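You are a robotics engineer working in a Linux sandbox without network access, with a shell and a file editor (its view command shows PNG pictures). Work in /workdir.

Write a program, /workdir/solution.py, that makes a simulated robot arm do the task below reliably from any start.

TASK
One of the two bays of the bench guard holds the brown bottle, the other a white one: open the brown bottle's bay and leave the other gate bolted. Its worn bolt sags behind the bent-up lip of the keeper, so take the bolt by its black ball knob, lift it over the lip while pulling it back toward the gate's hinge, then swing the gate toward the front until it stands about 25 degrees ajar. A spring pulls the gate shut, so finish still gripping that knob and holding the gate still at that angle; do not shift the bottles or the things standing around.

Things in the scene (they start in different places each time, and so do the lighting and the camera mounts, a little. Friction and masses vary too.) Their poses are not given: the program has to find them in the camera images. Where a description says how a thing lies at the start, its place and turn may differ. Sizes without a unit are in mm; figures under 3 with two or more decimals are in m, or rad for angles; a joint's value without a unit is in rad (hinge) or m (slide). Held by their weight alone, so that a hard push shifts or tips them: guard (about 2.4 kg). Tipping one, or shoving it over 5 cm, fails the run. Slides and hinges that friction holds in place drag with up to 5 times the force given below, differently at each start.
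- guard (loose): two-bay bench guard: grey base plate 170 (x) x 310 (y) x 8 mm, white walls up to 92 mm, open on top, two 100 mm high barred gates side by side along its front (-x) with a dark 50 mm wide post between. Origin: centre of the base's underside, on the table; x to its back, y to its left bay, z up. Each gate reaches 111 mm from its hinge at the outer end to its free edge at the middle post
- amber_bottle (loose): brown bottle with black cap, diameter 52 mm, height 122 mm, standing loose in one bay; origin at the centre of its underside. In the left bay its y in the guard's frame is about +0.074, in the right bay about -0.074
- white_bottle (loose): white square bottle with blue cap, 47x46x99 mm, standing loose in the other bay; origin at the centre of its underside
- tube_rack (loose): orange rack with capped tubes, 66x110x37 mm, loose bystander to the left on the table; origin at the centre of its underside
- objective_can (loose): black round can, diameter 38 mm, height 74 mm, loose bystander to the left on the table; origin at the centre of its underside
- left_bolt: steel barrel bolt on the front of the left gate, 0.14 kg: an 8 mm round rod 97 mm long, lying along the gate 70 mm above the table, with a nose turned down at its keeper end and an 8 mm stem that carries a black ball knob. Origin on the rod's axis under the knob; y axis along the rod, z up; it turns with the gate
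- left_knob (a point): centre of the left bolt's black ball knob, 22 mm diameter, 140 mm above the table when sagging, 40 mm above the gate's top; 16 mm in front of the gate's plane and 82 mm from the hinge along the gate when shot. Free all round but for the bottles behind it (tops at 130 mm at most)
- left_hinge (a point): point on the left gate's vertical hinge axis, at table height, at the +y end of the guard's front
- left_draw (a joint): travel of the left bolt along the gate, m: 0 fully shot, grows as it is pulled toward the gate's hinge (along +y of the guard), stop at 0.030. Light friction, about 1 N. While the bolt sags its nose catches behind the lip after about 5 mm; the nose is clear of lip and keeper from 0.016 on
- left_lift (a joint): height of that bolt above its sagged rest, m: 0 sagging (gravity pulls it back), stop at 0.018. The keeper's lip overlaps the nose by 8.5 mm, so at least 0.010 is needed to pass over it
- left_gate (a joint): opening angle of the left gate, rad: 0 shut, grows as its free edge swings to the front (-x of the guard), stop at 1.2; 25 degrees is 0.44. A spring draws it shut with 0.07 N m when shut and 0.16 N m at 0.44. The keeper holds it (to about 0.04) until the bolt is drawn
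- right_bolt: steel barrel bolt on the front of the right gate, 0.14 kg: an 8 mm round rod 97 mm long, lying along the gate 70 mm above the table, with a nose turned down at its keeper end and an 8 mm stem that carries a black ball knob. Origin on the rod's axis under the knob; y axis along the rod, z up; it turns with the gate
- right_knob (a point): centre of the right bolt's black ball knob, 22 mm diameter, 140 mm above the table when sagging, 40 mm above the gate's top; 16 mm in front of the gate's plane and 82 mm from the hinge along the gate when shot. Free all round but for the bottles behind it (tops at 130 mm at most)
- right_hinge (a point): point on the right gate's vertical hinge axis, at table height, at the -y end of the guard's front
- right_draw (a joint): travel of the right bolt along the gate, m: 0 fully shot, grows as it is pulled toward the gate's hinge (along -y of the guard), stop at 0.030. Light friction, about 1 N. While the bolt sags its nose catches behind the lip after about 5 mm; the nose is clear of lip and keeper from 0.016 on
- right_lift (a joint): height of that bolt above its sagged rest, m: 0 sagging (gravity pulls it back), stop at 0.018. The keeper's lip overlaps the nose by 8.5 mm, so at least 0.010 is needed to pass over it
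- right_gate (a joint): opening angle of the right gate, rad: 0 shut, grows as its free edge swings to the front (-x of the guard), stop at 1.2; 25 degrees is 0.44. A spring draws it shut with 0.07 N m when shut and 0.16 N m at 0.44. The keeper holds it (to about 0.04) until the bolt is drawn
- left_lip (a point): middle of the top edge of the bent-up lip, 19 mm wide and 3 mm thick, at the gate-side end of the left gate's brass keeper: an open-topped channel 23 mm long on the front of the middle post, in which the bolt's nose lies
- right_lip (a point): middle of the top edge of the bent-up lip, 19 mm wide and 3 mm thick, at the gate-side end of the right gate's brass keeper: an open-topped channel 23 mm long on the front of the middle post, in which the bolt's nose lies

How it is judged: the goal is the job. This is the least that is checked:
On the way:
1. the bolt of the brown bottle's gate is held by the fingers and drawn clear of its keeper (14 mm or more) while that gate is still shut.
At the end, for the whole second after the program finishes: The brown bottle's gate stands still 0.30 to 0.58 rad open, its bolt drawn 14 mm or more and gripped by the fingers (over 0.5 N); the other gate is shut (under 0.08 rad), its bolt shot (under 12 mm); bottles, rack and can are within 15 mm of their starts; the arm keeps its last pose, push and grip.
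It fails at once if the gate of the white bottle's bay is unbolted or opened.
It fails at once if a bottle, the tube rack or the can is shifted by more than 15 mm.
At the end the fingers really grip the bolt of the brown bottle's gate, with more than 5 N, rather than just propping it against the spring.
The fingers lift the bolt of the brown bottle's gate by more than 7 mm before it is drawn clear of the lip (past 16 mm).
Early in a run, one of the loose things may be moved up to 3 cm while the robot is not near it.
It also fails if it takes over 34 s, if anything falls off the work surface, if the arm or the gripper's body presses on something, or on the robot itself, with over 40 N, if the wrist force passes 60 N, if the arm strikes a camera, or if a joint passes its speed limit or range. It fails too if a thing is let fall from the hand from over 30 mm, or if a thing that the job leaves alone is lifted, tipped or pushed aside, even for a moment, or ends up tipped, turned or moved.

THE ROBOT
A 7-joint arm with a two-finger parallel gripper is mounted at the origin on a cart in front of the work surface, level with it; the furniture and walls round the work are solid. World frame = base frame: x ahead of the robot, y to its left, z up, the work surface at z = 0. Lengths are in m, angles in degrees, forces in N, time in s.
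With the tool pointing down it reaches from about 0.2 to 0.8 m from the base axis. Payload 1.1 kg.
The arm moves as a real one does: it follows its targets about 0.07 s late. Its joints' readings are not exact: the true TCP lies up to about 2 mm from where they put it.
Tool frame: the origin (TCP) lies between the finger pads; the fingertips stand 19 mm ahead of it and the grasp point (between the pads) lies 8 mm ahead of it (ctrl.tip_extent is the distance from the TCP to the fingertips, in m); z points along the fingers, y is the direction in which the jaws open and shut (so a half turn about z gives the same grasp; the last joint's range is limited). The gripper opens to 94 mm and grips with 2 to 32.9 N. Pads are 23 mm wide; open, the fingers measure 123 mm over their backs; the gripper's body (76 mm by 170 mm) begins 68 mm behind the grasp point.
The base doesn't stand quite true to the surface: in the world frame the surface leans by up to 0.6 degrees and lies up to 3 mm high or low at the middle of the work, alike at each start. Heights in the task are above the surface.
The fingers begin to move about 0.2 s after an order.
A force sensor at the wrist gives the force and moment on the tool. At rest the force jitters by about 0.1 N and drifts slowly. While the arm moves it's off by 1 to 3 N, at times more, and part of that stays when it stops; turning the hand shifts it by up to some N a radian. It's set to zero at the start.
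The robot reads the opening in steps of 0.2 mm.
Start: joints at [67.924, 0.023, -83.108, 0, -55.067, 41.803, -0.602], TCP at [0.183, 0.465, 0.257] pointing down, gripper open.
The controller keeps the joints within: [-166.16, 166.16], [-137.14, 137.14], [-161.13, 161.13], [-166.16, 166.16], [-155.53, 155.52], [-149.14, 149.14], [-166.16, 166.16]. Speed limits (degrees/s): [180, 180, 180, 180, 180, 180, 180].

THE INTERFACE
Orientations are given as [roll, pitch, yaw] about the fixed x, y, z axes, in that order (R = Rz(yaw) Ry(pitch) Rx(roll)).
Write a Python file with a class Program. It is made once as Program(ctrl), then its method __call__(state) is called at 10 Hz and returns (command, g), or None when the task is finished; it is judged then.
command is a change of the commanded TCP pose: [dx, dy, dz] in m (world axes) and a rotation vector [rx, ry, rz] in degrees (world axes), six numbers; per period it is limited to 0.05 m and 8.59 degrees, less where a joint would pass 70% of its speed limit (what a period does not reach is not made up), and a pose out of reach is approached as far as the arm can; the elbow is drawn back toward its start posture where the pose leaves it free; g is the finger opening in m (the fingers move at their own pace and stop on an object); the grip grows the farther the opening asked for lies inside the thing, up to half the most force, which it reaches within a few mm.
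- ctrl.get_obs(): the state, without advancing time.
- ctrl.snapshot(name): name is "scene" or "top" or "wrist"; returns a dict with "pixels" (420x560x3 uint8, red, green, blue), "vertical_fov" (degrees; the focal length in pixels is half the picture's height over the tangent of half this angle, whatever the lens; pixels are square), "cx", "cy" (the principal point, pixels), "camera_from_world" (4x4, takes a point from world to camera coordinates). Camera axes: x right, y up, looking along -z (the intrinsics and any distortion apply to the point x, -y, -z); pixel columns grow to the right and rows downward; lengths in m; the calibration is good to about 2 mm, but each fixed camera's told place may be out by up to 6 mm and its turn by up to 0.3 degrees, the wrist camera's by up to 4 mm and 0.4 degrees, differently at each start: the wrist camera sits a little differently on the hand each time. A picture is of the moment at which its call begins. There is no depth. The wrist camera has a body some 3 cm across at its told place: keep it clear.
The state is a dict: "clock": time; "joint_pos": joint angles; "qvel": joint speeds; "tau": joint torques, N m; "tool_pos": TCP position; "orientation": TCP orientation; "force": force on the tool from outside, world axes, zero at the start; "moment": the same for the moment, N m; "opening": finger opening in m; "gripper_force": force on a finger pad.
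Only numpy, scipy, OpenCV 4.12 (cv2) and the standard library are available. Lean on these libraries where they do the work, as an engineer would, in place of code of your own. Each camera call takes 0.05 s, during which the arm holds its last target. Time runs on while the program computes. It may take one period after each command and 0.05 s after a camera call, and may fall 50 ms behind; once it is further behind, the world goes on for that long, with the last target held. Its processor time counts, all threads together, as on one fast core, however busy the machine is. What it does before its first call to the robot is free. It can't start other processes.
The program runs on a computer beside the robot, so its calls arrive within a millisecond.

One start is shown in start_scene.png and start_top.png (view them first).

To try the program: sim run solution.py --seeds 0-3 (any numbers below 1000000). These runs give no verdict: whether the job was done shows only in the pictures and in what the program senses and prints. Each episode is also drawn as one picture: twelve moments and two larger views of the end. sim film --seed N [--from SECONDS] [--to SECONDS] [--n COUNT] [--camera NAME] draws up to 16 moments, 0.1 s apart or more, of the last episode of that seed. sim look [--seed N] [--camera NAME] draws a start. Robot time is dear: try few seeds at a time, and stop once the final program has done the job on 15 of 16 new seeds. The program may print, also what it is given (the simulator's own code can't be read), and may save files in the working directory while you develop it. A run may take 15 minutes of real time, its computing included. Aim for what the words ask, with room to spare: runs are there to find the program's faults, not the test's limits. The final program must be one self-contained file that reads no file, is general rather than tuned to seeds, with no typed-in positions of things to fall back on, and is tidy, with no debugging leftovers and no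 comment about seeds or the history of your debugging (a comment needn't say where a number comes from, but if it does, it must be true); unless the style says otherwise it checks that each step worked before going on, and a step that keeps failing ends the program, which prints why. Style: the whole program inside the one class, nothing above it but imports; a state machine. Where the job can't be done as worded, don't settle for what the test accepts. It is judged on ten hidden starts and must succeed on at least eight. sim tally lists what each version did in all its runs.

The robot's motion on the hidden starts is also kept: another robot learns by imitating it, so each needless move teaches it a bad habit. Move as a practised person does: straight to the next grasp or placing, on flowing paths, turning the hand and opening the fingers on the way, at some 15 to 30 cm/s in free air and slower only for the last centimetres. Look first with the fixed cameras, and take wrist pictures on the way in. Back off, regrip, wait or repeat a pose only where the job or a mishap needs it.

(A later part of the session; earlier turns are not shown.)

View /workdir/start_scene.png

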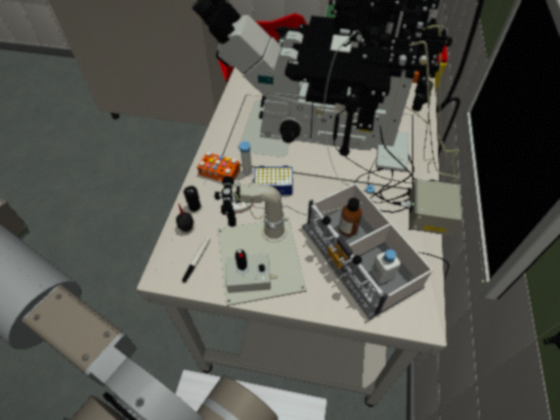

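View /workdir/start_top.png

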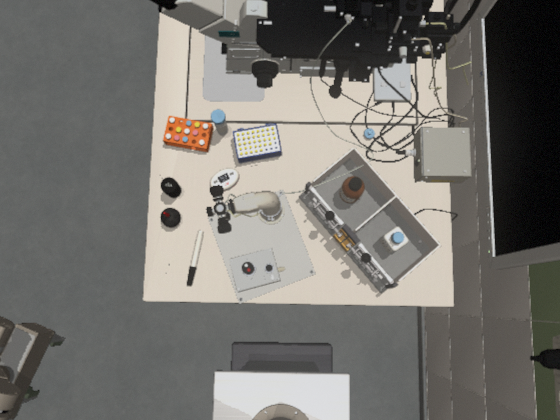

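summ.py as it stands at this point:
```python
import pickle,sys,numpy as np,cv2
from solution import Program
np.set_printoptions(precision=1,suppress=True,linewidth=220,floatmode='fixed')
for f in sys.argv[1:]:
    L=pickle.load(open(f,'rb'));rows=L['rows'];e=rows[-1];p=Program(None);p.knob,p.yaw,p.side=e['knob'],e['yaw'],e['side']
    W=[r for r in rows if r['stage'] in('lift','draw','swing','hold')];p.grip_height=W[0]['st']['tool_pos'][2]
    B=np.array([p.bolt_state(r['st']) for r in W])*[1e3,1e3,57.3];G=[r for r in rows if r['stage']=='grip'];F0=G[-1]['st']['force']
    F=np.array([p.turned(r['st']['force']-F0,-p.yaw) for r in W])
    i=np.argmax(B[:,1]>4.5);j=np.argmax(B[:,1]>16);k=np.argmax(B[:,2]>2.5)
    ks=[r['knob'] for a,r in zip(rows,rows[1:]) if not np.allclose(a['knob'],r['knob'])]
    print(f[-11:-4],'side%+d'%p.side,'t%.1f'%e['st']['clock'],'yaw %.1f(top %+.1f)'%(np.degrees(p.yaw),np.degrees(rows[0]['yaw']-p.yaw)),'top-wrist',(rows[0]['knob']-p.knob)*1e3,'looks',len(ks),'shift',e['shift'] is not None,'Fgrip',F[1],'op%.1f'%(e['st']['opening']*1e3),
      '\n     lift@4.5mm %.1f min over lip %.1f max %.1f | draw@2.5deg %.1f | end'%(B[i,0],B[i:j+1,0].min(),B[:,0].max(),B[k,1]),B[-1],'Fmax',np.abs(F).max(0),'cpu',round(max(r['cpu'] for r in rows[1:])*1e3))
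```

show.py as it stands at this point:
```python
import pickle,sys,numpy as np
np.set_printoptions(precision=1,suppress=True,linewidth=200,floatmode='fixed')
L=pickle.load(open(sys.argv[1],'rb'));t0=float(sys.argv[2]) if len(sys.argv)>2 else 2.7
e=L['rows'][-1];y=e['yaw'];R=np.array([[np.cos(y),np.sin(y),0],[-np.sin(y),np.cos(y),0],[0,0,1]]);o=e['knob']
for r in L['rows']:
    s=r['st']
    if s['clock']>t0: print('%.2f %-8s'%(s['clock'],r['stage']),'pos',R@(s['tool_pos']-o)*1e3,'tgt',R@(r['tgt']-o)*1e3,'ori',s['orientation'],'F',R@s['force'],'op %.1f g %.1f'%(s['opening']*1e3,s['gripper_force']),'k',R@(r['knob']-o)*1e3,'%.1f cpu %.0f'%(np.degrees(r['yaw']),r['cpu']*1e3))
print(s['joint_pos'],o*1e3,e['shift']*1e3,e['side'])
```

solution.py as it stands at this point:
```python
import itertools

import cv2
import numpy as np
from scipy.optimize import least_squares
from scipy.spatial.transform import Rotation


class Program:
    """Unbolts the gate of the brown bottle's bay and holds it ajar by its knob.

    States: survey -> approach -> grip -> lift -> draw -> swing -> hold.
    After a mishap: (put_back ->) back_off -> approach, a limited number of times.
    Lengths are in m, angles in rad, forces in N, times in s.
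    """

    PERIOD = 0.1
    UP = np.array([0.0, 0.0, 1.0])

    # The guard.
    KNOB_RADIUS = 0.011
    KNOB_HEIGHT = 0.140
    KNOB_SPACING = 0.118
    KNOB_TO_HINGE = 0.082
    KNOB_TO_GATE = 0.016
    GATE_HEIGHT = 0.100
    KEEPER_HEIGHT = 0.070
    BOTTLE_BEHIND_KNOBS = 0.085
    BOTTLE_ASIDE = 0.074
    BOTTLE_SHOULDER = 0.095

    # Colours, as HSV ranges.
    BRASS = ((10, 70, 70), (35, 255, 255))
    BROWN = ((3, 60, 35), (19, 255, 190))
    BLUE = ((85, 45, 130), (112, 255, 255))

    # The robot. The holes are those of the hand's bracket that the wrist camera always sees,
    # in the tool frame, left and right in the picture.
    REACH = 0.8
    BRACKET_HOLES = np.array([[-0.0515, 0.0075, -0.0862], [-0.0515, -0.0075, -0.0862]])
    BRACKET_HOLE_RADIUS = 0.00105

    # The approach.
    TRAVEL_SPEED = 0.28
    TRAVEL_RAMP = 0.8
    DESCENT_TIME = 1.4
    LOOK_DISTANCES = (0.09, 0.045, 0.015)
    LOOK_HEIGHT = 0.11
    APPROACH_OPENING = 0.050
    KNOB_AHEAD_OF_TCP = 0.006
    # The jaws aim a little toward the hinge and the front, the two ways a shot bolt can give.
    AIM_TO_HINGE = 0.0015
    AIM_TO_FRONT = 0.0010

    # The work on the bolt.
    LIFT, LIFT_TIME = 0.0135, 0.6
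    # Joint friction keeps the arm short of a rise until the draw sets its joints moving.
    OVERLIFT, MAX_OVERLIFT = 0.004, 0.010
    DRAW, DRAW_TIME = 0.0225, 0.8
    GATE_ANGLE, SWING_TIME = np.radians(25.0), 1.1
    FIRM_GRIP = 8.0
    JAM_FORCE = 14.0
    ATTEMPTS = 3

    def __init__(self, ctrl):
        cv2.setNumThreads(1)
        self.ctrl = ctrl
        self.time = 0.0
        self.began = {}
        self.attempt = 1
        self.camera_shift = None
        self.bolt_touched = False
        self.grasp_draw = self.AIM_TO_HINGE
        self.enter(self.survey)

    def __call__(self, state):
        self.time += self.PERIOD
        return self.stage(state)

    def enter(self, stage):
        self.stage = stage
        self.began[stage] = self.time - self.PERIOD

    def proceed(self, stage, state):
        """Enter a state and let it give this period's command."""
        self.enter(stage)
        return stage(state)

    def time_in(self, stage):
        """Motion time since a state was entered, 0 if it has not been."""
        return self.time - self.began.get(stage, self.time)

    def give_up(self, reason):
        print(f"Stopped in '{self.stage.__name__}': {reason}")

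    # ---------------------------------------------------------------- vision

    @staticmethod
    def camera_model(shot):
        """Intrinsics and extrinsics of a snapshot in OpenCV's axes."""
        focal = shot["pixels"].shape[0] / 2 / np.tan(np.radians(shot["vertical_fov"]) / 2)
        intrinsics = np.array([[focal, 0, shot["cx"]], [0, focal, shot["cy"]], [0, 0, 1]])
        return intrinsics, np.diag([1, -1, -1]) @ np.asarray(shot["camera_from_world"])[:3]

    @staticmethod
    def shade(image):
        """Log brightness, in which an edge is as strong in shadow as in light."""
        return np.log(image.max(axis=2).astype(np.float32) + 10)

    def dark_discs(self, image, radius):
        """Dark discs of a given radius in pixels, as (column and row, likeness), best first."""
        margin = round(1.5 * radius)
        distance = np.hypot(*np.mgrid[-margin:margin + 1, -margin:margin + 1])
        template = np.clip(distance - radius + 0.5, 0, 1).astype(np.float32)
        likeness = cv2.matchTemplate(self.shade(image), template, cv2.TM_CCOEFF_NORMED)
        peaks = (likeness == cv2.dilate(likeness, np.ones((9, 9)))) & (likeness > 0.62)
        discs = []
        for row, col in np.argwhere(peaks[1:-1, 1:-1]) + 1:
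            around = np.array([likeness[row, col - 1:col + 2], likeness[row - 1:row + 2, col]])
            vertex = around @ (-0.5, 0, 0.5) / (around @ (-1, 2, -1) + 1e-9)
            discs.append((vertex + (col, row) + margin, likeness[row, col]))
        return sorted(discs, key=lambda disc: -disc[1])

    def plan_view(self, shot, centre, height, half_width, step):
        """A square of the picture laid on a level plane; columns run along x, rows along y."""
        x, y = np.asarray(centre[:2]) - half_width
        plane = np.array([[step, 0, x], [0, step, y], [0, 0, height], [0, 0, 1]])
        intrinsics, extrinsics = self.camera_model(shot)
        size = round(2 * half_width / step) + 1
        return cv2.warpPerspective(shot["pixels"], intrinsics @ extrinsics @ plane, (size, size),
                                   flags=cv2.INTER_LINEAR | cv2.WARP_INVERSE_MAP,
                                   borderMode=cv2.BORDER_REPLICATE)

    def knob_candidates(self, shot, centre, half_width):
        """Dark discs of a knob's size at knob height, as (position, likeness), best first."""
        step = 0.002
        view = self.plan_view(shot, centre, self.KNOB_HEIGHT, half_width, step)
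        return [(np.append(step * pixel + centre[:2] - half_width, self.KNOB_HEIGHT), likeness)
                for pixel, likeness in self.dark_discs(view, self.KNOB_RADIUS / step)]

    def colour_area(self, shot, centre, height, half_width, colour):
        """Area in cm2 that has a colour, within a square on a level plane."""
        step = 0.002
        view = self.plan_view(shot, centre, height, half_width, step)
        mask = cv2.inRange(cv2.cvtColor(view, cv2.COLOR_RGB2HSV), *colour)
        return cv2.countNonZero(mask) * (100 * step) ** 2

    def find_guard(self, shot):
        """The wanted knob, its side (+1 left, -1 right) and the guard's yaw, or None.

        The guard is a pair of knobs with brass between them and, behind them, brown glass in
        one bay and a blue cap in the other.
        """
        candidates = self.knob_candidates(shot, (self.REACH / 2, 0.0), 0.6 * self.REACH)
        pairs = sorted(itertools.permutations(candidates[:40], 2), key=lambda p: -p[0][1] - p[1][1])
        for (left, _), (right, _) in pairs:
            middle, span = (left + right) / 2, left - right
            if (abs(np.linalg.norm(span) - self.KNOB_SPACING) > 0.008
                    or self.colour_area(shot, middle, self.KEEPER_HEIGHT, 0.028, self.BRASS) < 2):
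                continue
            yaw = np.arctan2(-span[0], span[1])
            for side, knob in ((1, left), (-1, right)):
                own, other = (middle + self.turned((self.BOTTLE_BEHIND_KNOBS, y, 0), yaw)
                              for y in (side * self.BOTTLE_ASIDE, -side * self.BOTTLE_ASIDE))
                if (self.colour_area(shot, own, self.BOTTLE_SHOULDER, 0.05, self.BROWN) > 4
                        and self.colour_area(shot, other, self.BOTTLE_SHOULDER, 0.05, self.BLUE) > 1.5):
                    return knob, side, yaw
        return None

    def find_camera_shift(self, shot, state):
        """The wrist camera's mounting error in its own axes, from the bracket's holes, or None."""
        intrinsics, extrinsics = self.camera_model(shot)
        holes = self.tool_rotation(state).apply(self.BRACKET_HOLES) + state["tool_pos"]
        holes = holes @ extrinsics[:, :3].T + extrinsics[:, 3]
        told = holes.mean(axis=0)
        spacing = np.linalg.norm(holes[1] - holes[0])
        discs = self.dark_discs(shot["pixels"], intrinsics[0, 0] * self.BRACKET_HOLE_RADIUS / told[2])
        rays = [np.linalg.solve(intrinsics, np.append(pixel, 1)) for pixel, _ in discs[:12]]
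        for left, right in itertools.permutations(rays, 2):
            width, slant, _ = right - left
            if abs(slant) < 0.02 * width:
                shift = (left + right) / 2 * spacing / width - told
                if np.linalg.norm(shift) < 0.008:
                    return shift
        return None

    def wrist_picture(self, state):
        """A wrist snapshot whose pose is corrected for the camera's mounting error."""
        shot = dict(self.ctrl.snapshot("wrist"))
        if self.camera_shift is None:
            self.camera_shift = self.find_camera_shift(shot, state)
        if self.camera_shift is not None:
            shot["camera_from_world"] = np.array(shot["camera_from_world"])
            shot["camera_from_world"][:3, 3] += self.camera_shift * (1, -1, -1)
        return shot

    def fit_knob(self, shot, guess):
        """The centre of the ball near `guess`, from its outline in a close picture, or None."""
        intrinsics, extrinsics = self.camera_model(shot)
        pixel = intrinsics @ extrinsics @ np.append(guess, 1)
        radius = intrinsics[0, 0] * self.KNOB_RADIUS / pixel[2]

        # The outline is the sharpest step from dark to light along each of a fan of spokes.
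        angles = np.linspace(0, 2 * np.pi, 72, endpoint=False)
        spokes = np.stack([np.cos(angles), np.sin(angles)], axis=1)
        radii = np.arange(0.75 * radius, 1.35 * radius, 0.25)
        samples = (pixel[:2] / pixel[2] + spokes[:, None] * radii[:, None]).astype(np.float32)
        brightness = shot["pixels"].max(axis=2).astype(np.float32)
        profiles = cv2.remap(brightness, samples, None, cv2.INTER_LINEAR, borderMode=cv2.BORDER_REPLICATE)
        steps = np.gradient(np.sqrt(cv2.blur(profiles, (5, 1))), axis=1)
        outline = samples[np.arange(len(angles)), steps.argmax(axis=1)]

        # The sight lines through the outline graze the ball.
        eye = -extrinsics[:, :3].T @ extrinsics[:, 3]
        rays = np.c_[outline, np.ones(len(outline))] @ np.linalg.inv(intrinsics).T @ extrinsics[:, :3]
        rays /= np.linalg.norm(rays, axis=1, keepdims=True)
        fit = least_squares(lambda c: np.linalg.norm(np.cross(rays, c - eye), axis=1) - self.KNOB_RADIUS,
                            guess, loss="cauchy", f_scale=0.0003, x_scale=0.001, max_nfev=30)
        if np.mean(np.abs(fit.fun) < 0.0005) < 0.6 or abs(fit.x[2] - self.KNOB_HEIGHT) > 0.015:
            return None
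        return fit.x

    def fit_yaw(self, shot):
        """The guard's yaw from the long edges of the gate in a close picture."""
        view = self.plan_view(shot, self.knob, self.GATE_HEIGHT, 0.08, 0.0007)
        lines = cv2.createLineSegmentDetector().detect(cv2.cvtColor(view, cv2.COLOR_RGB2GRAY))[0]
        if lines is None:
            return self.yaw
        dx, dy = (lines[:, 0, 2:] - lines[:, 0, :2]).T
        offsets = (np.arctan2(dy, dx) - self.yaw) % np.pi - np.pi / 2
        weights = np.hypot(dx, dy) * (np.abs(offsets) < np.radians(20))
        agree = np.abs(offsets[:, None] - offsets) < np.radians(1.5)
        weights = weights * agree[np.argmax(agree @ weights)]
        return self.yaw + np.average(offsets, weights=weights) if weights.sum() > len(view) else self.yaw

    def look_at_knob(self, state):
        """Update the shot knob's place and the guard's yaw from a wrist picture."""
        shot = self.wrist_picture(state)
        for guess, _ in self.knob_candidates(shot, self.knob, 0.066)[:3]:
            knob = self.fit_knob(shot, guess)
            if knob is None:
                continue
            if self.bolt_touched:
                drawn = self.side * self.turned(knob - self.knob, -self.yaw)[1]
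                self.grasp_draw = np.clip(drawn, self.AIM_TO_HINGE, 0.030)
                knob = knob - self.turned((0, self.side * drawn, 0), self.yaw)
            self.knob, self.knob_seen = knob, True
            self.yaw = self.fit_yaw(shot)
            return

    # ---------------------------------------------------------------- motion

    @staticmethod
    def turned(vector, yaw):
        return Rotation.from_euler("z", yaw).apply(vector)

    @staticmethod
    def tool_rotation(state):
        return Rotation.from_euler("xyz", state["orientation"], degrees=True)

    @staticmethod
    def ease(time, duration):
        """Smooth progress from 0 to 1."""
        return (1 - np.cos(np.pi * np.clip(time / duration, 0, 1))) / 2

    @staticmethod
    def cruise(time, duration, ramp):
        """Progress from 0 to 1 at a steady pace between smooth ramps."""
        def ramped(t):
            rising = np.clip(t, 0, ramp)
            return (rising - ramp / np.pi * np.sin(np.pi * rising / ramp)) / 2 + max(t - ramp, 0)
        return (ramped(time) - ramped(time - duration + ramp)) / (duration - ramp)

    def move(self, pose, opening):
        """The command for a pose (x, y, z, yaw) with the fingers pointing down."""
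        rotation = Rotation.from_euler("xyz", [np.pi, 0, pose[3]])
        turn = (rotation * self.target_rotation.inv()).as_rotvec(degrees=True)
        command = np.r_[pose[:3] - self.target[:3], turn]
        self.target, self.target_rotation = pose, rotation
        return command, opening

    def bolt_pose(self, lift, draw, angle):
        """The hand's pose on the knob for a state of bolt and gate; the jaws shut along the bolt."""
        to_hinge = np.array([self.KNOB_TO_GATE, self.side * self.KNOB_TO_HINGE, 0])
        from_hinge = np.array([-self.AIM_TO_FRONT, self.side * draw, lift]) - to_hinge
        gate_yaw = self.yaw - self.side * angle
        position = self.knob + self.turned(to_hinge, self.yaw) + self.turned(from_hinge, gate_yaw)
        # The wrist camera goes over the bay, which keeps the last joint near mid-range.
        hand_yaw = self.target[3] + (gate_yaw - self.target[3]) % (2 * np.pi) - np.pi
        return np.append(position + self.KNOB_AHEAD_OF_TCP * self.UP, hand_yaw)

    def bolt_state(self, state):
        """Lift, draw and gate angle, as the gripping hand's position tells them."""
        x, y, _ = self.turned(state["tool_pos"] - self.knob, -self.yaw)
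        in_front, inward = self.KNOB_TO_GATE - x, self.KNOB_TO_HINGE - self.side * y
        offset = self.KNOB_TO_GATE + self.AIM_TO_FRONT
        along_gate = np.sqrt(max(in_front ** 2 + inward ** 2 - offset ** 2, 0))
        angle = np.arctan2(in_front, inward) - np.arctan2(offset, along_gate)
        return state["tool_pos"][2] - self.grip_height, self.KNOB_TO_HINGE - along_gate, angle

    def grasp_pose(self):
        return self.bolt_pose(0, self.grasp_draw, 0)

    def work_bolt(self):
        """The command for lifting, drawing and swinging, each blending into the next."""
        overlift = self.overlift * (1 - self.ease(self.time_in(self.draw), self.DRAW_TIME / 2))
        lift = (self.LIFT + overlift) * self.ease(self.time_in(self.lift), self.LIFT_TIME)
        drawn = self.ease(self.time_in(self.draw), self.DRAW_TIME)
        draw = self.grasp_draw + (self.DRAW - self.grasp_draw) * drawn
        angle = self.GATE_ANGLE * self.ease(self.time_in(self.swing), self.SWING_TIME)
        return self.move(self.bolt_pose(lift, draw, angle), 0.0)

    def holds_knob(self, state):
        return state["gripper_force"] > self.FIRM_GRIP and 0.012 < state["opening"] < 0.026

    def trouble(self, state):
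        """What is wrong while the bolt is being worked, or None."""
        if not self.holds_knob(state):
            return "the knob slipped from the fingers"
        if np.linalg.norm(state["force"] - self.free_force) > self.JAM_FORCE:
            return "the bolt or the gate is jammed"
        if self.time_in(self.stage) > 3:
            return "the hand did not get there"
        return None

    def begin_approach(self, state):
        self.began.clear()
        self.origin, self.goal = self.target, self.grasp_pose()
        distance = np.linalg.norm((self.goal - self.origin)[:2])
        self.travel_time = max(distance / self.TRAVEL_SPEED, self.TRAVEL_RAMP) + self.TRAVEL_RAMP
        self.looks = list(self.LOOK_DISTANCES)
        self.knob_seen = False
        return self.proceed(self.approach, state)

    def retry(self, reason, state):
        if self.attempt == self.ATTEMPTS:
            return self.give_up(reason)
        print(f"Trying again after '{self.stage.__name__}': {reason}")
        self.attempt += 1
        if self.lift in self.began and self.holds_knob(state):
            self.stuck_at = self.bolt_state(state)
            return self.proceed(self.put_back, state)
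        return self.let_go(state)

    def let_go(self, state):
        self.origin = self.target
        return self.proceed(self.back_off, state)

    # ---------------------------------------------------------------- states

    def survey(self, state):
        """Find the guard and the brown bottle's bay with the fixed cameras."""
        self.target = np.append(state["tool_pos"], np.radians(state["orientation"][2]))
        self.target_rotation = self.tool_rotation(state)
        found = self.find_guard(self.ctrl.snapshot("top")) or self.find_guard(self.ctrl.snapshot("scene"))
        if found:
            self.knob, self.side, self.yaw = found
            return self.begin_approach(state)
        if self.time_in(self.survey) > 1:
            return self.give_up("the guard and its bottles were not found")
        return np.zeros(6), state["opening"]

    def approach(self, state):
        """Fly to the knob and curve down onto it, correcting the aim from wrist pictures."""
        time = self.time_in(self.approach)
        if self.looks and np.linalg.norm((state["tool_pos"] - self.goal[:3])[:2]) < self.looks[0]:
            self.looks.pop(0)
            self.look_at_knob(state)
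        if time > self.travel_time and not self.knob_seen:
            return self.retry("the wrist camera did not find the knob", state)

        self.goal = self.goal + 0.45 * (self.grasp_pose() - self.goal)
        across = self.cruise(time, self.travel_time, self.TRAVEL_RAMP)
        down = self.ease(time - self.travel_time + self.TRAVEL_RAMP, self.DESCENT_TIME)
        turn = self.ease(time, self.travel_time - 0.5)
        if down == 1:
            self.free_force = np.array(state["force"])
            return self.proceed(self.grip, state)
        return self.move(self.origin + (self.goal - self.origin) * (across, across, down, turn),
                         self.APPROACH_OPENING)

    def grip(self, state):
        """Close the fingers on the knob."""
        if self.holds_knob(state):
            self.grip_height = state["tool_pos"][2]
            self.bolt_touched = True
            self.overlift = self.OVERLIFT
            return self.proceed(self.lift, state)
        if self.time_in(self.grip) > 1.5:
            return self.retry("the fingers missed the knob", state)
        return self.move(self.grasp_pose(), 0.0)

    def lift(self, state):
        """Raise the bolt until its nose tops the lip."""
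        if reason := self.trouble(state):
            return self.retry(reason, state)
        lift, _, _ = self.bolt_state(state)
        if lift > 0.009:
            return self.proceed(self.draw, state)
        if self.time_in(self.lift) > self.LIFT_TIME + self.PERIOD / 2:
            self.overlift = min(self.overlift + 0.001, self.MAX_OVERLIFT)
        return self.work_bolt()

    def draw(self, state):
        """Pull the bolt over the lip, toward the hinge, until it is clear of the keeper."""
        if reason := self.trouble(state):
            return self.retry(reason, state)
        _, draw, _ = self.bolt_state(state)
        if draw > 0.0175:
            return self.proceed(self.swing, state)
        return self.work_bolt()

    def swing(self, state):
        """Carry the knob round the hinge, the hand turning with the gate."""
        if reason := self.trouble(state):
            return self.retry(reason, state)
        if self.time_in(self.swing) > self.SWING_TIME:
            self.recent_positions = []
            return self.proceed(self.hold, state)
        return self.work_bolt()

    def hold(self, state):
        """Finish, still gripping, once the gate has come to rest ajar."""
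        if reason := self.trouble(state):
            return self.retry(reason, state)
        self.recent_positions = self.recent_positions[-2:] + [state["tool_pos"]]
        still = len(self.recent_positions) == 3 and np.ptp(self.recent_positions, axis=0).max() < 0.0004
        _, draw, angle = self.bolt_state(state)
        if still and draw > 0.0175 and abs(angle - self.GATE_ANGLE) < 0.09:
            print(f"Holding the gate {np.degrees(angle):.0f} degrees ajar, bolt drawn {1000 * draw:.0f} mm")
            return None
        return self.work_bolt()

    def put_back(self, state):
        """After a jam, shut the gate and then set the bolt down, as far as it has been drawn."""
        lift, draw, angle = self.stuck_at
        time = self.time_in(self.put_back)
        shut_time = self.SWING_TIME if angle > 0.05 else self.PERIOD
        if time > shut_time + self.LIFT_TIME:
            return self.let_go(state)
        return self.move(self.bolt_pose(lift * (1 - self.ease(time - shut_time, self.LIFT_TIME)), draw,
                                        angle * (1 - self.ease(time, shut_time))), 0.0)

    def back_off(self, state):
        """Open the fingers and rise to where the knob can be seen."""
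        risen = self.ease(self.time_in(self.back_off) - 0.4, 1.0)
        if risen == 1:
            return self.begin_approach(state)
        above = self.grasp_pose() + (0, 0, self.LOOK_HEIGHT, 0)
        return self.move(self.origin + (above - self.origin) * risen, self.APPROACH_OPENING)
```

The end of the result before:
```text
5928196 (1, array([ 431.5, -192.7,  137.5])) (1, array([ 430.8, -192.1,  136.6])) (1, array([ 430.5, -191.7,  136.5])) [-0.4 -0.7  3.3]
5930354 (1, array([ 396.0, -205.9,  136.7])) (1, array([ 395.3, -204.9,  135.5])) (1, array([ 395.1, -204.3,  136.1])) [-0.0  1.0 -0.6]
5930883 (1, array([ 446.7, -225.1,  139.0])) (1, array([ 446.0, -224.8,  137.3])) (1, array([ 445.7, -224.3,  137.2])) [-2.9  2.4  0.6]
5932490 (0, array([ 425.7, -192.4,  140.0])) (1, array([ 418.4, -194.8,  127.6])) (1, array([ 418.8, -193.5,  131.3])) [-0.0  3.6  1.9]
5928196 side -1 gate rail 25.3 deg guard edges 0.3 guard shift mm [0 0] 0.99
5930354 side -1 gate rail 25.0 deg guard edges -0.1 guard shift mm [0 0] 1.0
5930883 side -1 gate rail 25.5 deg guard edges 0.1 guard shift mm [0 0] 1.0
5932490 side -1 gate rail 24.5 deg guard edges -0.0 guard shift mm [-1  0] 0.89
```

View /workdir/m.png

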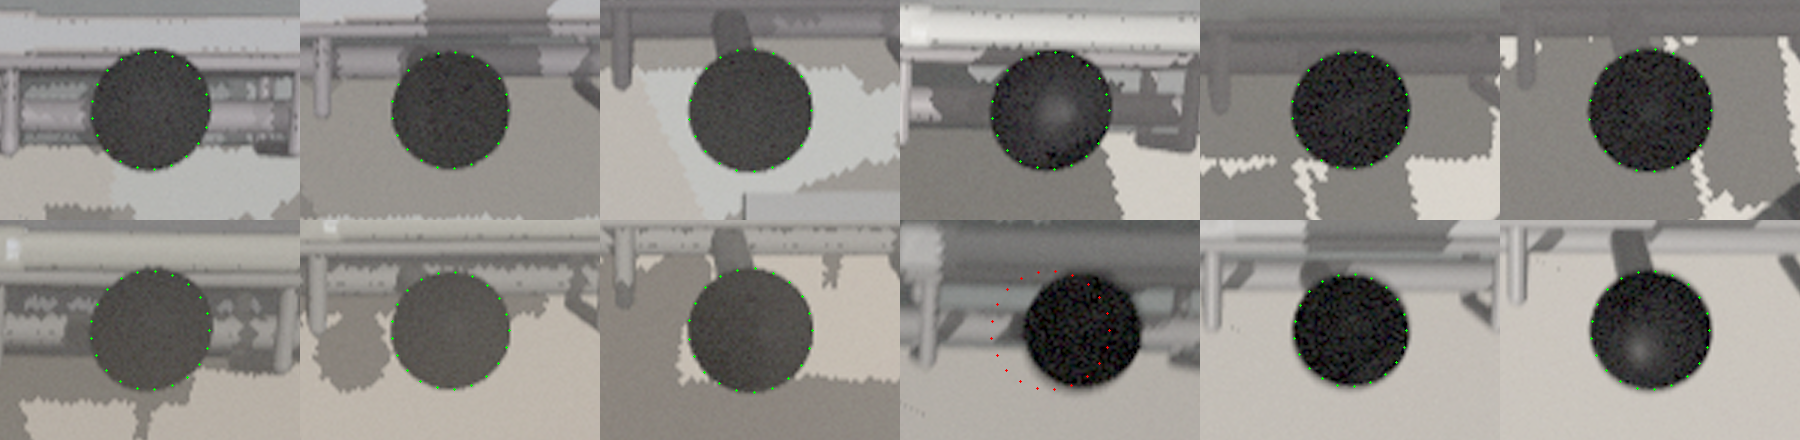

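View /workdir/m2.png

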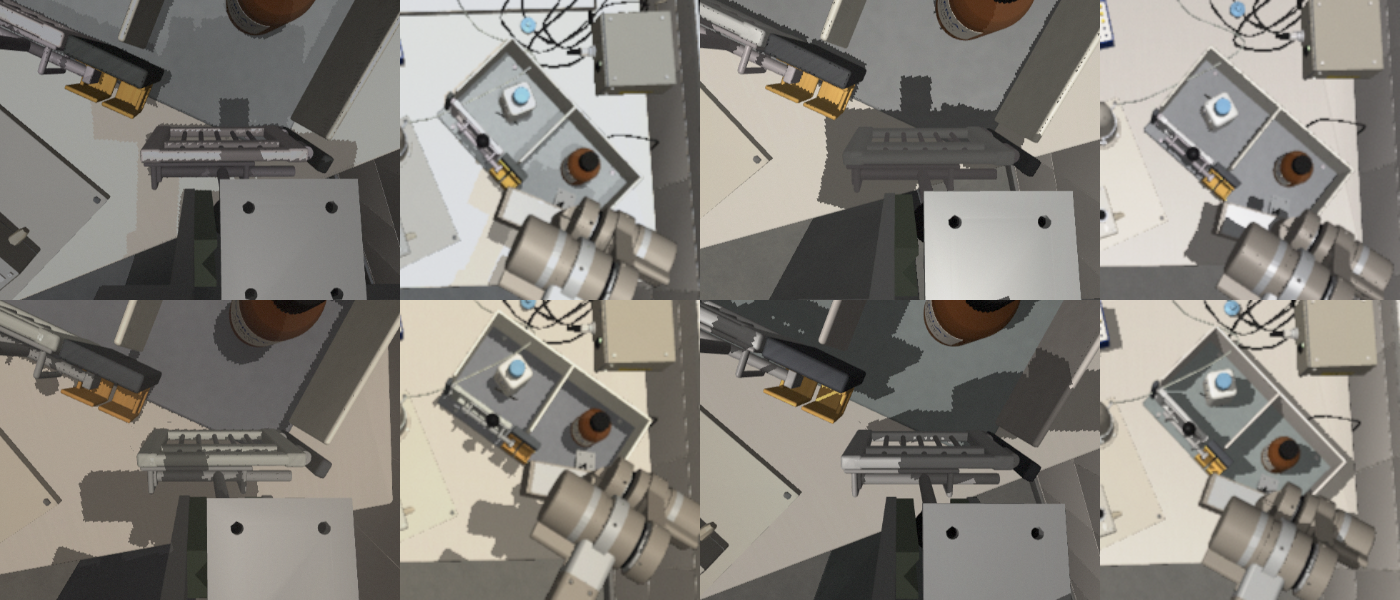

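```bash
cd /workdir; cat > edit.py <<'E'
s=open('solution.py').read()
def rep(a,b):
    global s
    assert s.count(a)==1,a
    s=s.replace(a,b)
rep('''        if np.mean(np.abs(fit.fun) < 0.0005) < 0.6 or abs(fit.x[2] - self.KNOB_HEIGHT) > 0.015:
            return None
        return fit.x
''','''        excess = fit.x[2] - self.KNOB_HEIGHT
        if np.mean(np.abs(fit.fun) < 0.0006) < 0.6 or abs(excess) > 0.03:
            return None

        # Blur spoils the range but not the bearing, so the range leans on the known height.
        height = self.KNOB_HEIGHT + np.clip(excess / 2, -0.003, 0.003)
        return eye + (fit.x - eye) * (height - eye[2]) / (fit.x[2] - eye[2])
''')
rep("[[-0.0515, 0.0075, -0.0862], [-0.0515, -0.0075, -0.0862]]","[[-0.0515, 0.0090, -0.0862], [-0.0515, -0.0060, -0.0862]]")
rep("KNOB_AHEAD_OF_TCP = 0.006","KNOB_AHEAD_OF_TCP = 0.005")
open('solution.py','w').write(s)
E
python3 edit.py
cat > exp_tail.py <<'E'
_P=Program
class Program(_P):
    def grip(s,state):
        k=round(s.time_in(s.grip)*10)
        if k in (5,11,17): s.ctrl.snapshot('wrist')
        if k==18: return None
        return s.move(s.grasp_pose(), 0.0 if 5<=k<11 else 0.05)
E
mv data/run_* old; cat solution.py dev_tail.py exp_tail.py > dev.py; sim run dev.py --seeds 6-8 | grep -v drawn; cat > t_b.py <<'E'
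import pickle,glob,numpy as np,cv2
from solution import Program
np.set_printoptions(precision=1,suppress=True)
p=Program(None);o=[]
for f in sorted(glob.glob('data/run_*')):
    L=pickle.load(open(f,'rb'));S=L['shots'][4:7];e=L['rows'][-1];print(e['side'],e['knob']*1e3)
    for n,st,sh in S: print(p.turned(st['tool_pos']-e['knob'],-e['yaw'])*1e3,p.turned(st['force'],-e['yaw']),st['opening'])
    o.append(np.hstack([cv2.resize((255*(sh['pixels'][130:350,210:430]/255)**.6).astype('u1'),None,fx=2.5,fy=2.5,interpolation=cv2.INTER_CUBIC) for n,st,sh in S]))
m=np.vstack(o);m[::50,::4]=(0,255,0);m[::4,::50]=(0,255,0);cv2.imwrite('m.png',m[...,::-1])
E
python3 t_b.py
```

View /workdir/m.png

```text
seed 6: ran (7.2 s)
  peaks (forces smoothed over 0.04 s; joint_speed as a share of its limit): {'wrist_N': 1.7, 'joint_speed': 0.23}
  printed:
    data/run_1799216039248.pkl side 1 grip t=5.75
seed 7: ran (7.4 s)
  peaks (forces smoothed over 0.04 s; joint_speed as a share of its limit): {'wrist_N': 2.55, 'joint_speed': 0.28}
  printed:
    data/run_1799216040786.pkl side -1 grip t=5.95
seed 8: ran (7.3 s)
  peaks (forces smoothed over 0.04 s; joint_speed as a share of its limit): {'wrist_N': 1.99, 'joint_speed': 0.23}
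  printed:
    data/run_1799216042267.pkl side 1 grip t=5.85
3 run
1 [ 511.2 -117.6  137.8]
[-0.9  1.6  5.8] [ 0.8 -0.6  0. ] 0.050094
[-0.9  1.4  5.7] [ 0.3 -2.   0.3] 0.02079
[-0.9  1.5  5.7] [ 0.5 -0.9  0. ] 0.049895999999999996
-1 [ 401.8 -207.6  137.8]
[-1.  -1.4  5.7] [ 0.1 -0.8 -0.1] 0.050094
[-0.7 -1.2  5.8] [-0.5  1.6  0.2] 0.02079
[-1.4 -1.5  5.2] [ 0.1 -0.6  0.2] 0.049895999999999996
1 [ 510.2 -129.8  137. ]
[-0.8  1.4  5.7] [-1.1  1.3 -0.2] 0.050094
[-0.8  1.1  5.7] [-1.7 -0.4  0.5] 0.02079
[-0.8  1.2  5.7] [-1.1  1.5 -0.1] 0.049895999999999996
```

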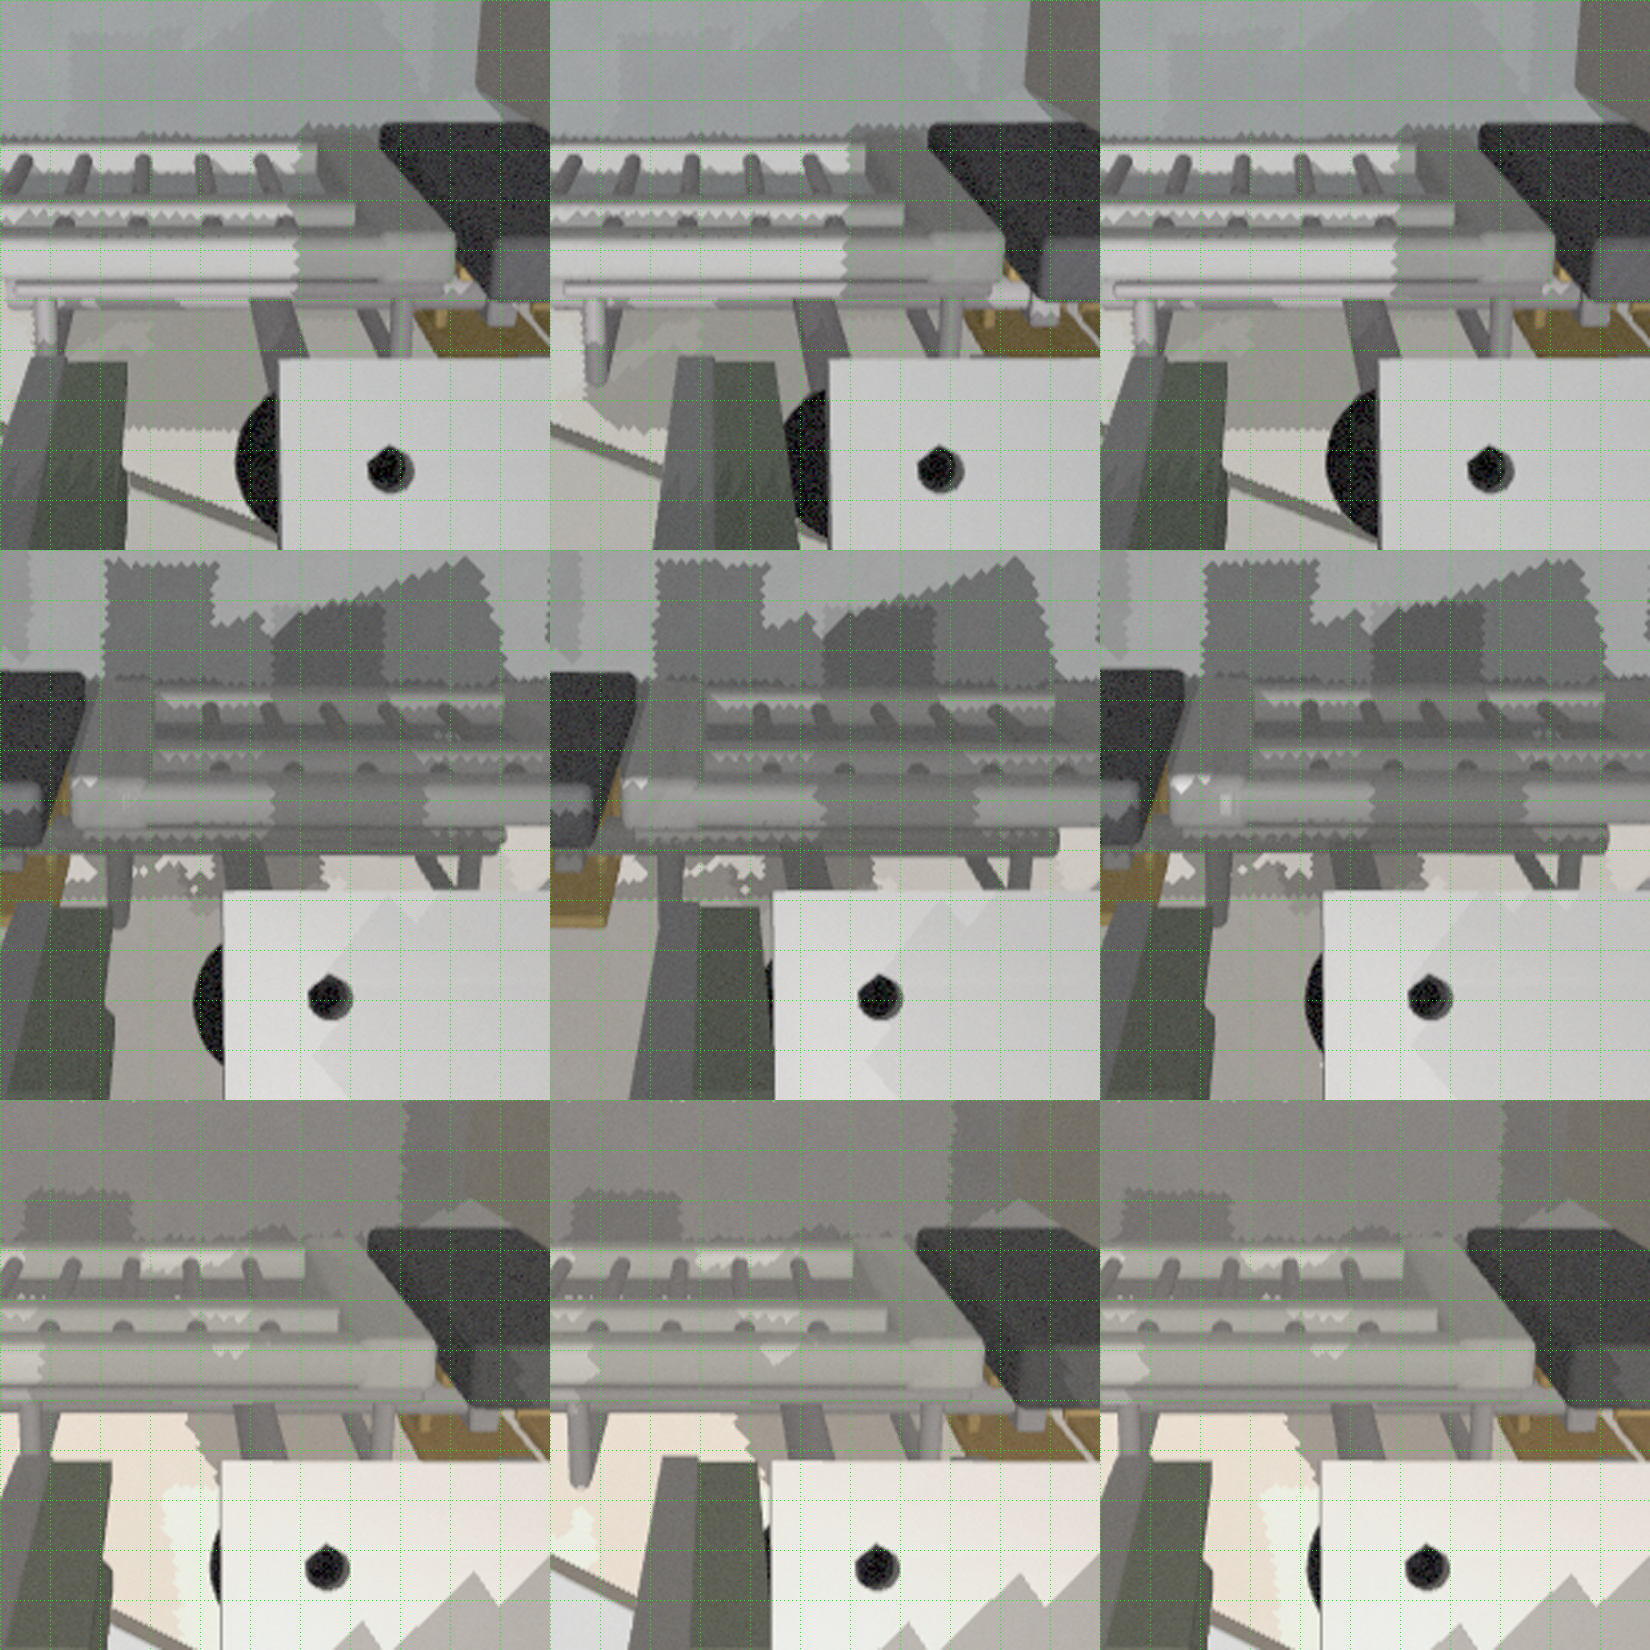

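```bash
cd /workdir; mv data/run_* old; sed -i 's/JAM_FORCE = 14.0/JAM_FORCE = 12.0/' solution.py
cat > f1.py <<'E'
_P=Program
class Program(_P):
    def find_guard(s,sh):
        k,side,yaw=super().find_guard(sh)
        return k+s.turned((-.026,.018*side,0),yaw),side,yaw+.15
E
cat > f2.py <<'E'
_P=Program
class Program(_P):
    def bolt_pose(s,l,d,a): return super().bolt_pose(0 if s.attempt==1 else l,d,a)
    def lift(s,st):
        return s.proceed(s.draw,st) if s.attempt==1 else super().lift(st)
E
cat > f3.py <<'E'
_P=Program
class Program(_P):
    def move(s,pose,o):
        if s.attempt==1: pose=np.r_[pose[:2],max(pose[2],.18),pose[3]]
        return super().move(pose,o)
E
i=9; for f in f1 f2 f3; do cat solution.py dev_tail.py $f.py > dev.py; sim run dev.py --seeds $i | grep -v drawn,; i=$((i+1)); done; python3 summ.py data/run_*; python3 judge.py data/run_*;  python3 show.py $(ls data/run_* | head -1) 2.2 | head -18;python3 show.py $(ls data/run_* | sed -n 2p) 4.2 | head -28
```

```text
seed 9: ran (8.85 s)
  peaks (forces smoothed over 0.04 s; joint_speed as a share of its limit): {'wrist_N': 5.45, 'joint_speed': 0.22}
  printed:
    Holding the gate 25 degrees ajar, bolt drawn 23 mm
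    data/run_1799216094249.pkl side 1 hold t=7.40
1 run
seed 10: ran (13.5 s)
  peaks (forces smoothed over 0.04 s; joint_speed as a share of its limit): {'wrist_N': 15.63, 'joint_speed': 0.26}
  printed:
    Trying again after 'draw': the bolt or the gate is jammed
    Holding the gate 25 degrees ajar, bolt drawn 23 mm
    data/run_1799216122770.pkl side -1 hold t=12.05
1 run
seed 11: ran (13.6 s)
  peaks (forces smoothed over 0.04 s; joint_speed as a share of its limit): {'wrist_N': 5.21, 'joint_speed': 0.23}
  printed:
    Trying again after 'grip': the fingers missed the knob
    Holding the gate 25 degrees ajar, bolt drawn 25 mm
    data/run_1799216149522.pkl side 1 hold t=12.15
1 run
6094249 side+1 t7.4 yaw -38.5(top +8.2) top-wrist [-4.4 33.2  1.5] looks 3 shift True Fgrip [-0.8 -0.6  0.4] op20.8 
     lift@4.5mm 16.6 min over lip 14.1 max 16.6 | draw@2.5deg 25.2 | end [13.7 23.5 24.9] Fmax [5.0 3.5 3.0] cpu 57
6122770 side-1 t12.1 yaw -46.8(top -0.8) top-wrist [-2.2  3.4  3.0] looks 6 shift True Fgrip [-1.3  3.6  0.2] op20.8 
     lift@4.5mm -0.4 min over lip -0.4 max 16.8 | draw@2.5deg 22.5 | end [13.5 22.8 24.6] Fmax [3.2 5.5 7.0] cpu 37
6149522 side+1 t12.2 yaw -49.4(top +0.1) top-wrist [-7.8 -0.8  3.0] looks 4 shift True Fgrip [-0.1  1.0 -0.3] op20.8 
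     lift@4.5mm 17.0 min over lip 15.0 max 17.0 | draw@2.5deg 23.5 | end [14.6 25.4 24.8] Fmax [4.0 4.6 2.4] cpu 42
6094249 side 1 gate rail 25.3 deg guard edges 0.1 guard shift mm [0 0] 0.99
6122770 side -1 gate rail 23.7 deg guard edges -0.0 guard shift mm [-1 -1] 0.95
6149522 side 1 gate rail 24.3 deg guard edges 0.1 guard shift mm [0 0] 0.97
2.25 approach pos [-172.0   74.6  118.8] tgt [-124.7   60.7  118.1] ori [180.0   0.0 156.8] F [-0.5  1.0  1.6] op 50.1 g 0.0 k [-24.1  23.2   1.5] -30.3 cpu 0
2.35 approach pos [-145.8   65.2  118.9] tgt [-99.0  51.4 116.1] ori [180.0   0.0 154.0] F [ 0.6 -0.8 -0.1] op 50.1 g 0.0 k [-24.1  23.2   1.5] -30.3 cpu 0
2.45 approach pos [-119.7   55.9  118.4] tgt [-75.7  42.9 111.4] ori [180.0   0.1 151.9] F [-0.3  0.5  1.0] op 50.1 g 0.0 k [-24.1  23.2   1.5] -30.3 cpu 0
2.55 approach pos [-94.6  47.0 115.7] tgt [-45.4  25.5 104.1] ori [179.9   0.1 150.4] F [-0.1 -0.4  0.1] op 50.1 g 0.0 k [ 1.1 -1.1 -1.2] -38.6 cpu 57
2.70 approach pos [-68.4  35.5 109.8] tgt [-24.4  14.1  94.6] ori [180.0  -0.0 148.4] F [-2.3  0.0  1.4] op 50.1 g 0.0 k [ 1.1 -1.1 -1.2] -38.6 cpu 0
2.80 approach pos [-41.7  21.6 102.9] tgt [-11.1   7.1  83.5] ori [179.9   0.2 145.4] F [ 1.7 -0.2  1.5] op 50.1 g 0.0 k [ 1.4 -1.1 -0.0] -39.1 cpu 27
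2.95 approach pos [-22.7   9.9  91.3] tgt [-3.9  3.4 71.4] ori [-179.9   -0.2  143.2] F [-0.5 -0.1  1.3] op 50.1 g 0.0 k [ 1.4 -1.1 -0.0] -39.1 cpu 0
3.05 approach pos [-10.0   5.9  81.5] tgt [-1.7  2.2 58.7] ori [179.9   0.1 142.2] F [ 0.5 -1.9 -0.4] op 50.1 g 0.0 k [0.0 0.0 0.0] -38.5 cpu 23
3.20 approach pos [-1.2  4.2 71.0] tgt [-1.3  1.8 46.2] ori [179.8   0.4 141.7] F [ 0.4 -0.3  0.7] op 50.1 g 0.0 k [0.0 0.0 0.0] -38.5 cpu 0
3.30 approach pos [ 0.4  3.8 58.8] tgt [-1.2  1.7 34.5] ori [179.8   0.5 141.6] F [ 0.4 -0.7  0.6] op 50.1 g 0.0 k [0.0 0.0 0.0] -38.5 cpu 0
3.40 approach pos [-0.8  2.9 44.2] tgt [-1.1  1.6 24.1] ori [179.9   0.2 141.5] F [ 0.2 -1.4 -0.4] op 50.1 g 0.0 k [0.0 0.0 0.0] -38.5 cpu 1
3.50 approach pos [-1.3  2.6 31.8] tgt [-1.1  1.6 15.6] ori [179.9   0.1 141.5] F [-0.7 -1.5  0.0] op 50.1 g 0.0 k [0.0 0.0 0.0] -38.5 cpu 1
3.60 approach pos [-1.4  2.4 21.7] tgt [-1.0  1.5  9.4] ori [180.0   0.1 141.5] F [-0.7 -1.0  0.1] op 50.1 g 0.0 k [0.0 0.0 0.0] -38.5 cpu 0
3.70 approach pos [-1.4  2.2 13.9] tgt [-1.0  1.5  5.9] ori [180.0   0.1 141.5] F [-0.1 -2.0 -0.6] op 50.1 g 0.0 k [0.0 0.0 0.0] -38.5 cpu 0
3.80 grip     pos [-1.2  1.8  8.6] tgt [-1.0  1.5  5.0] ori [-180.0    0.1  141.5] F [ 0.0 -1.1 -0.9] op 50.1 g 0.0 k [0.0 0.0 0.0] -38.5 cpu 1
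3.90 grip     pos [-1.2  1.8  6.1] tgt [-1.0  1.5  5.0] ori [-180.0    0.1  141.5] F [-0.1 -1.0 -0.7] op 50.1 g 0.0 k [0.0 0.0 0.0] -38.5 cpu 0
4.00 grip     pos [-1.0  1.8  5.8] tgt [-1.0  1.5  5.0] ori [-180.0    0.1  141.5] F [-0.1 -0.6 -0.4] op 50.1 g 0.0 k [0.0 0.0 0.0] -38.5 cpu 0
4.10 grip     pos [-1.0  1.8  5.8] tgt [-1.0  1.5  5.0] ori [-180.0    0.1  141.5] F [-0.1 -0.6 -0.5] op 37.4 g 0.0 k [0.0 0.0 0.0] -38.5 cpu 1
4.30 grip     pos [-1.6 -1.2  6.1] tgt [-1.6 -1.5  5.3] ori [-180.0    0.1  132.2] F [0.1 0.5 0.1] op 50.1 g 0.0 k [-0.6  0.0  0.3] -47.8 cpu 0
4.40 grip     pos [-1.6 -1.2  6.1] tgt [-1.6 -1.5  5.3] ori [-180.0    0.1  132.2] F [0.2 0.5 0.1] op 37.4 g 0.0 k [-0.6  0.0  0.3] -47.8 cpu 0
4.50 draw     pos [-1.5 -1.0  6.1] tgt [-1.6 -2.3  5.3] ori [180.0   0.1 132.2] F [-1.6  4.7 -0.1] op 21.0 g 16.5 k [-0.6  0.0  0.3] -47.8 cpu 0
4.60 draw     pos [-1.5 -1.0  6.2] tgt [-1.7 -4.5  5.3] ori [180.0   0.1 132.2] F [-0.9  3.7 -0.2] op 20.8 g 16.5 k [-0.6  0.0  0.3] -47.8 cpu 0
4.70 draw     pos [-1.4 -1.6  6.0] tgt [-1.7 -8.0  5.3] ori [180.0   0.1 132.2] F [-2.0  4.4  6.5] op 20.8 g 16.4 k [-0.6  0.0  0.3] -47.8 cpu 0
4.80 put_back pos [-1.0 -3.9  5.9] tgt [-1.6 -4.0  5.1] ori [-180.0    0.1  132.2] F [-6.2  4.7 14.3] op 20.8 g 16.4 k [-0.6  0.0  0.3] -47.8 cpu 0
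4.90 put_back pos [-0.6 -5.0  5.9] tgt [-1.6 -4.0  5.1] ori [180.0   0.1 132.2] F [-3.4  4.1 12.4] op 20.8 g 16.4 k [-0.6  0.0  0.3] -47.8 cpu 0
5.00 put_back pos [-0.6 -5.0  5.9] tgt [-1.6 -4.0  5.1] ori [180.0   0.1 132.1] F [-3.5  4.2 12.3] op 20.8 g 16.5 k [-0.6  0.0  0.3] -47.8 cpu 0
5.10 put_back pos [-0.6 -5.0  5.9] tgt [-1.6 -4.0  5.2] ori [180.0   0.1 132.1] F [-3.4  4.2 12.3] op 20.8 g 16.4 k [-0.6  0.0  0.3] -47.8 cpu 0
5.20 put_back pos [-0.6 -5.0  5.9] tgt [-1.6 -4.0  5.3] ori [180.0   0.1 132.1] F [-3.5  4.2 12.3] op 20.8 g 16.4 k [-0.6  0.0  0.3] -47.8 cpu 0
5.30 put_back pos [-0.6 -5.0  5.9] tgt [-1.6 -4.0  5.3] ori [180.0   0.1 132.1] F [-3.3  4.2 12.3] op 20.8 g 16.4 k [-0.6  0.0  0.3] -47.8 cpu 0
5.40 put_back pos [-0.6 -5.0  5.9] tgt [-1.6 -4.0  5.3] ori [180.0   0.1 132.1] F [-3.3  4.2 12.3] op 20.8 g 16.4 k [-0.6  0.0  0.3] -47.8 cpu 0
5.50 back_off pos [-0.6 -5.0  5.9] tgt [-1.6 -4.0  5.3] ori [180.0   0.1 132.1] F [-3.3  4.2 12.2] op 20.8 g 16.4 k [-0.6  0.0  0.3] -47.8 cpu 0
5.60 back_off pos [-0.6 -5.0  5.9] tgt [-1.6 -4.0  5.3] ori [180.0   0.1 132.1] F [-3.3  4.2 12.4] op 20.8 g 16.4 k [-0.6  0.0  0.3] -47.8 cpu 0
5.70 back_off pos [-0.6 -5.0  5.9] tgt [-1.6 -4.0  5.3] ori [180.0   0.1 132.1] F [-3.4  4.2 12.2] op 20.8 g 16.4 k [-0.6  0.0  0.3] -47.8 cpu 0
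5.80 back_off pos [-0.9 -5.3  5.3] tgt [-1.6 -4.0  5.3] ori [-180.0    0.1  132.0] F [-0.2  0.3 -0.5] op 33.5 g 0.0 k [-0.6  0.0  0.3] -47.8 cpu 0
5.90 back_off pos [-0.9 -5.3  5.2] tgt [-1.6 -3.9  8.0] ori [-180.0    0.1  132.0] F [-0.4  0.4 -0.3] op 47.5 g 0.0 k [-0.6  0.0  0.3] -47.8 cpu 0
6.00 back_off pos [-0.9 -5.3  5.3] tgt [-1.6 -3.8 15.8] ori [-180.0    0.1  132.0] F [-0.1  0.5 -0.0] op 49.7 g 0.0 k [-0.6  0.0  0.3] -47.8 cpu 0
6.10 back_off pos [-2.7 -6.0  5.7] tgt [-1.6 -3.5 28.0] ori [-179.8   -0.3  132.0] F [-0.3 -0.5 -0.6] op 49.9 g 0.0 k [-0.6  0.0  0.3] -47.8 cpu 0
6.20 back_off pos [-3.9 -6.5 14.2] tgt [-1.6 -3.1 43.3] ori [-179.7   -0.5  132.0] F [-0.0 -1.2 -1.3] op 50.1 g 0.0 k [-0.6  0.0  0.3] -47.8 cpu 0
6.30 back_off pos [-2.3 -5.4 30.6] tgt [-1.6 -2.7 60.3] ori [-179.8   -0.2  132.0] F [ 0.8 -0.4 -1.3] op 50.1 g 0.0 k [-0.6  0.0  0.3] -47.8 cpu 0
6.40 back_off pos [-1.5 -3.9 49.2] tgt [-1.6 -2.3 77.3] ori [-179.9    0.0  132.1] F [ 0.2  0.1 -0.3] op 50.1 g 0.0 k [-0.6  0.0  0.3] -47.8 cpu 0
6.50 back_off pos [-1.4 -2.7 67.5] tgt [-1.6 -2.0 92.7] ori [-180.0    0.1  132.2] F [0.0 0.1 0.2] op 50.1 g 0.0 k [-0.6  0.0  0.3] -47.8 cpu 0
6.60 back_off pos [-1.3 -2.0 84.5] tgt [ -1.6  -1.7 104.8] ori [180.0   0.2 132.2] F [-0.3 -0.0  0.7] op 50.1 g 0.0 k [-0.6  0.0  0.3] -47.8 cpu 0
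6.70 back_off pos [-1.3 -1.4 98.9] tgt [ -1.6  -1.5 112.6] ori [180.0   0.2 132.2] F [1.5 0.7 0.7] op 50.1 g 0.0 k [-0.6  0.0  0.3] -47.8 cpu 0
6.80 approach pos [ -1.3  -1.1 109.5] tgt [ -1.6  -1.5 112.6] ori [180.0   0.2 132.2] F [0.6 0.7 0.2] op 50.1 g 0.0 k [ 0.1 -0.0  0.0] -46.9 cpu 26
6.95 approach pos [ -1.2  -0.9 114.5] tgt [ -1.6  -1.6 112.6] ori [180.0   0.2 132.2] F [ 0.0  0.5 -0.3] op 50.1 g 0.0 k [ 0.0 -0.0  0.0] -47.0 cpu 26
7.10 approach pos [ -1.3  -1.0 114.5] tgt [ -1.6  -1.6 112.6] ori [180.0   0.2 132.2] F [ 0.0  0.4 -0.2] op 50.1 g 0.0 k [0.0 0.0 0.0] -46.8 cpu 32
Exception ignored on flushing sys.stdout:
BrokenPipeError: [Errno 32] Broken pipe
```

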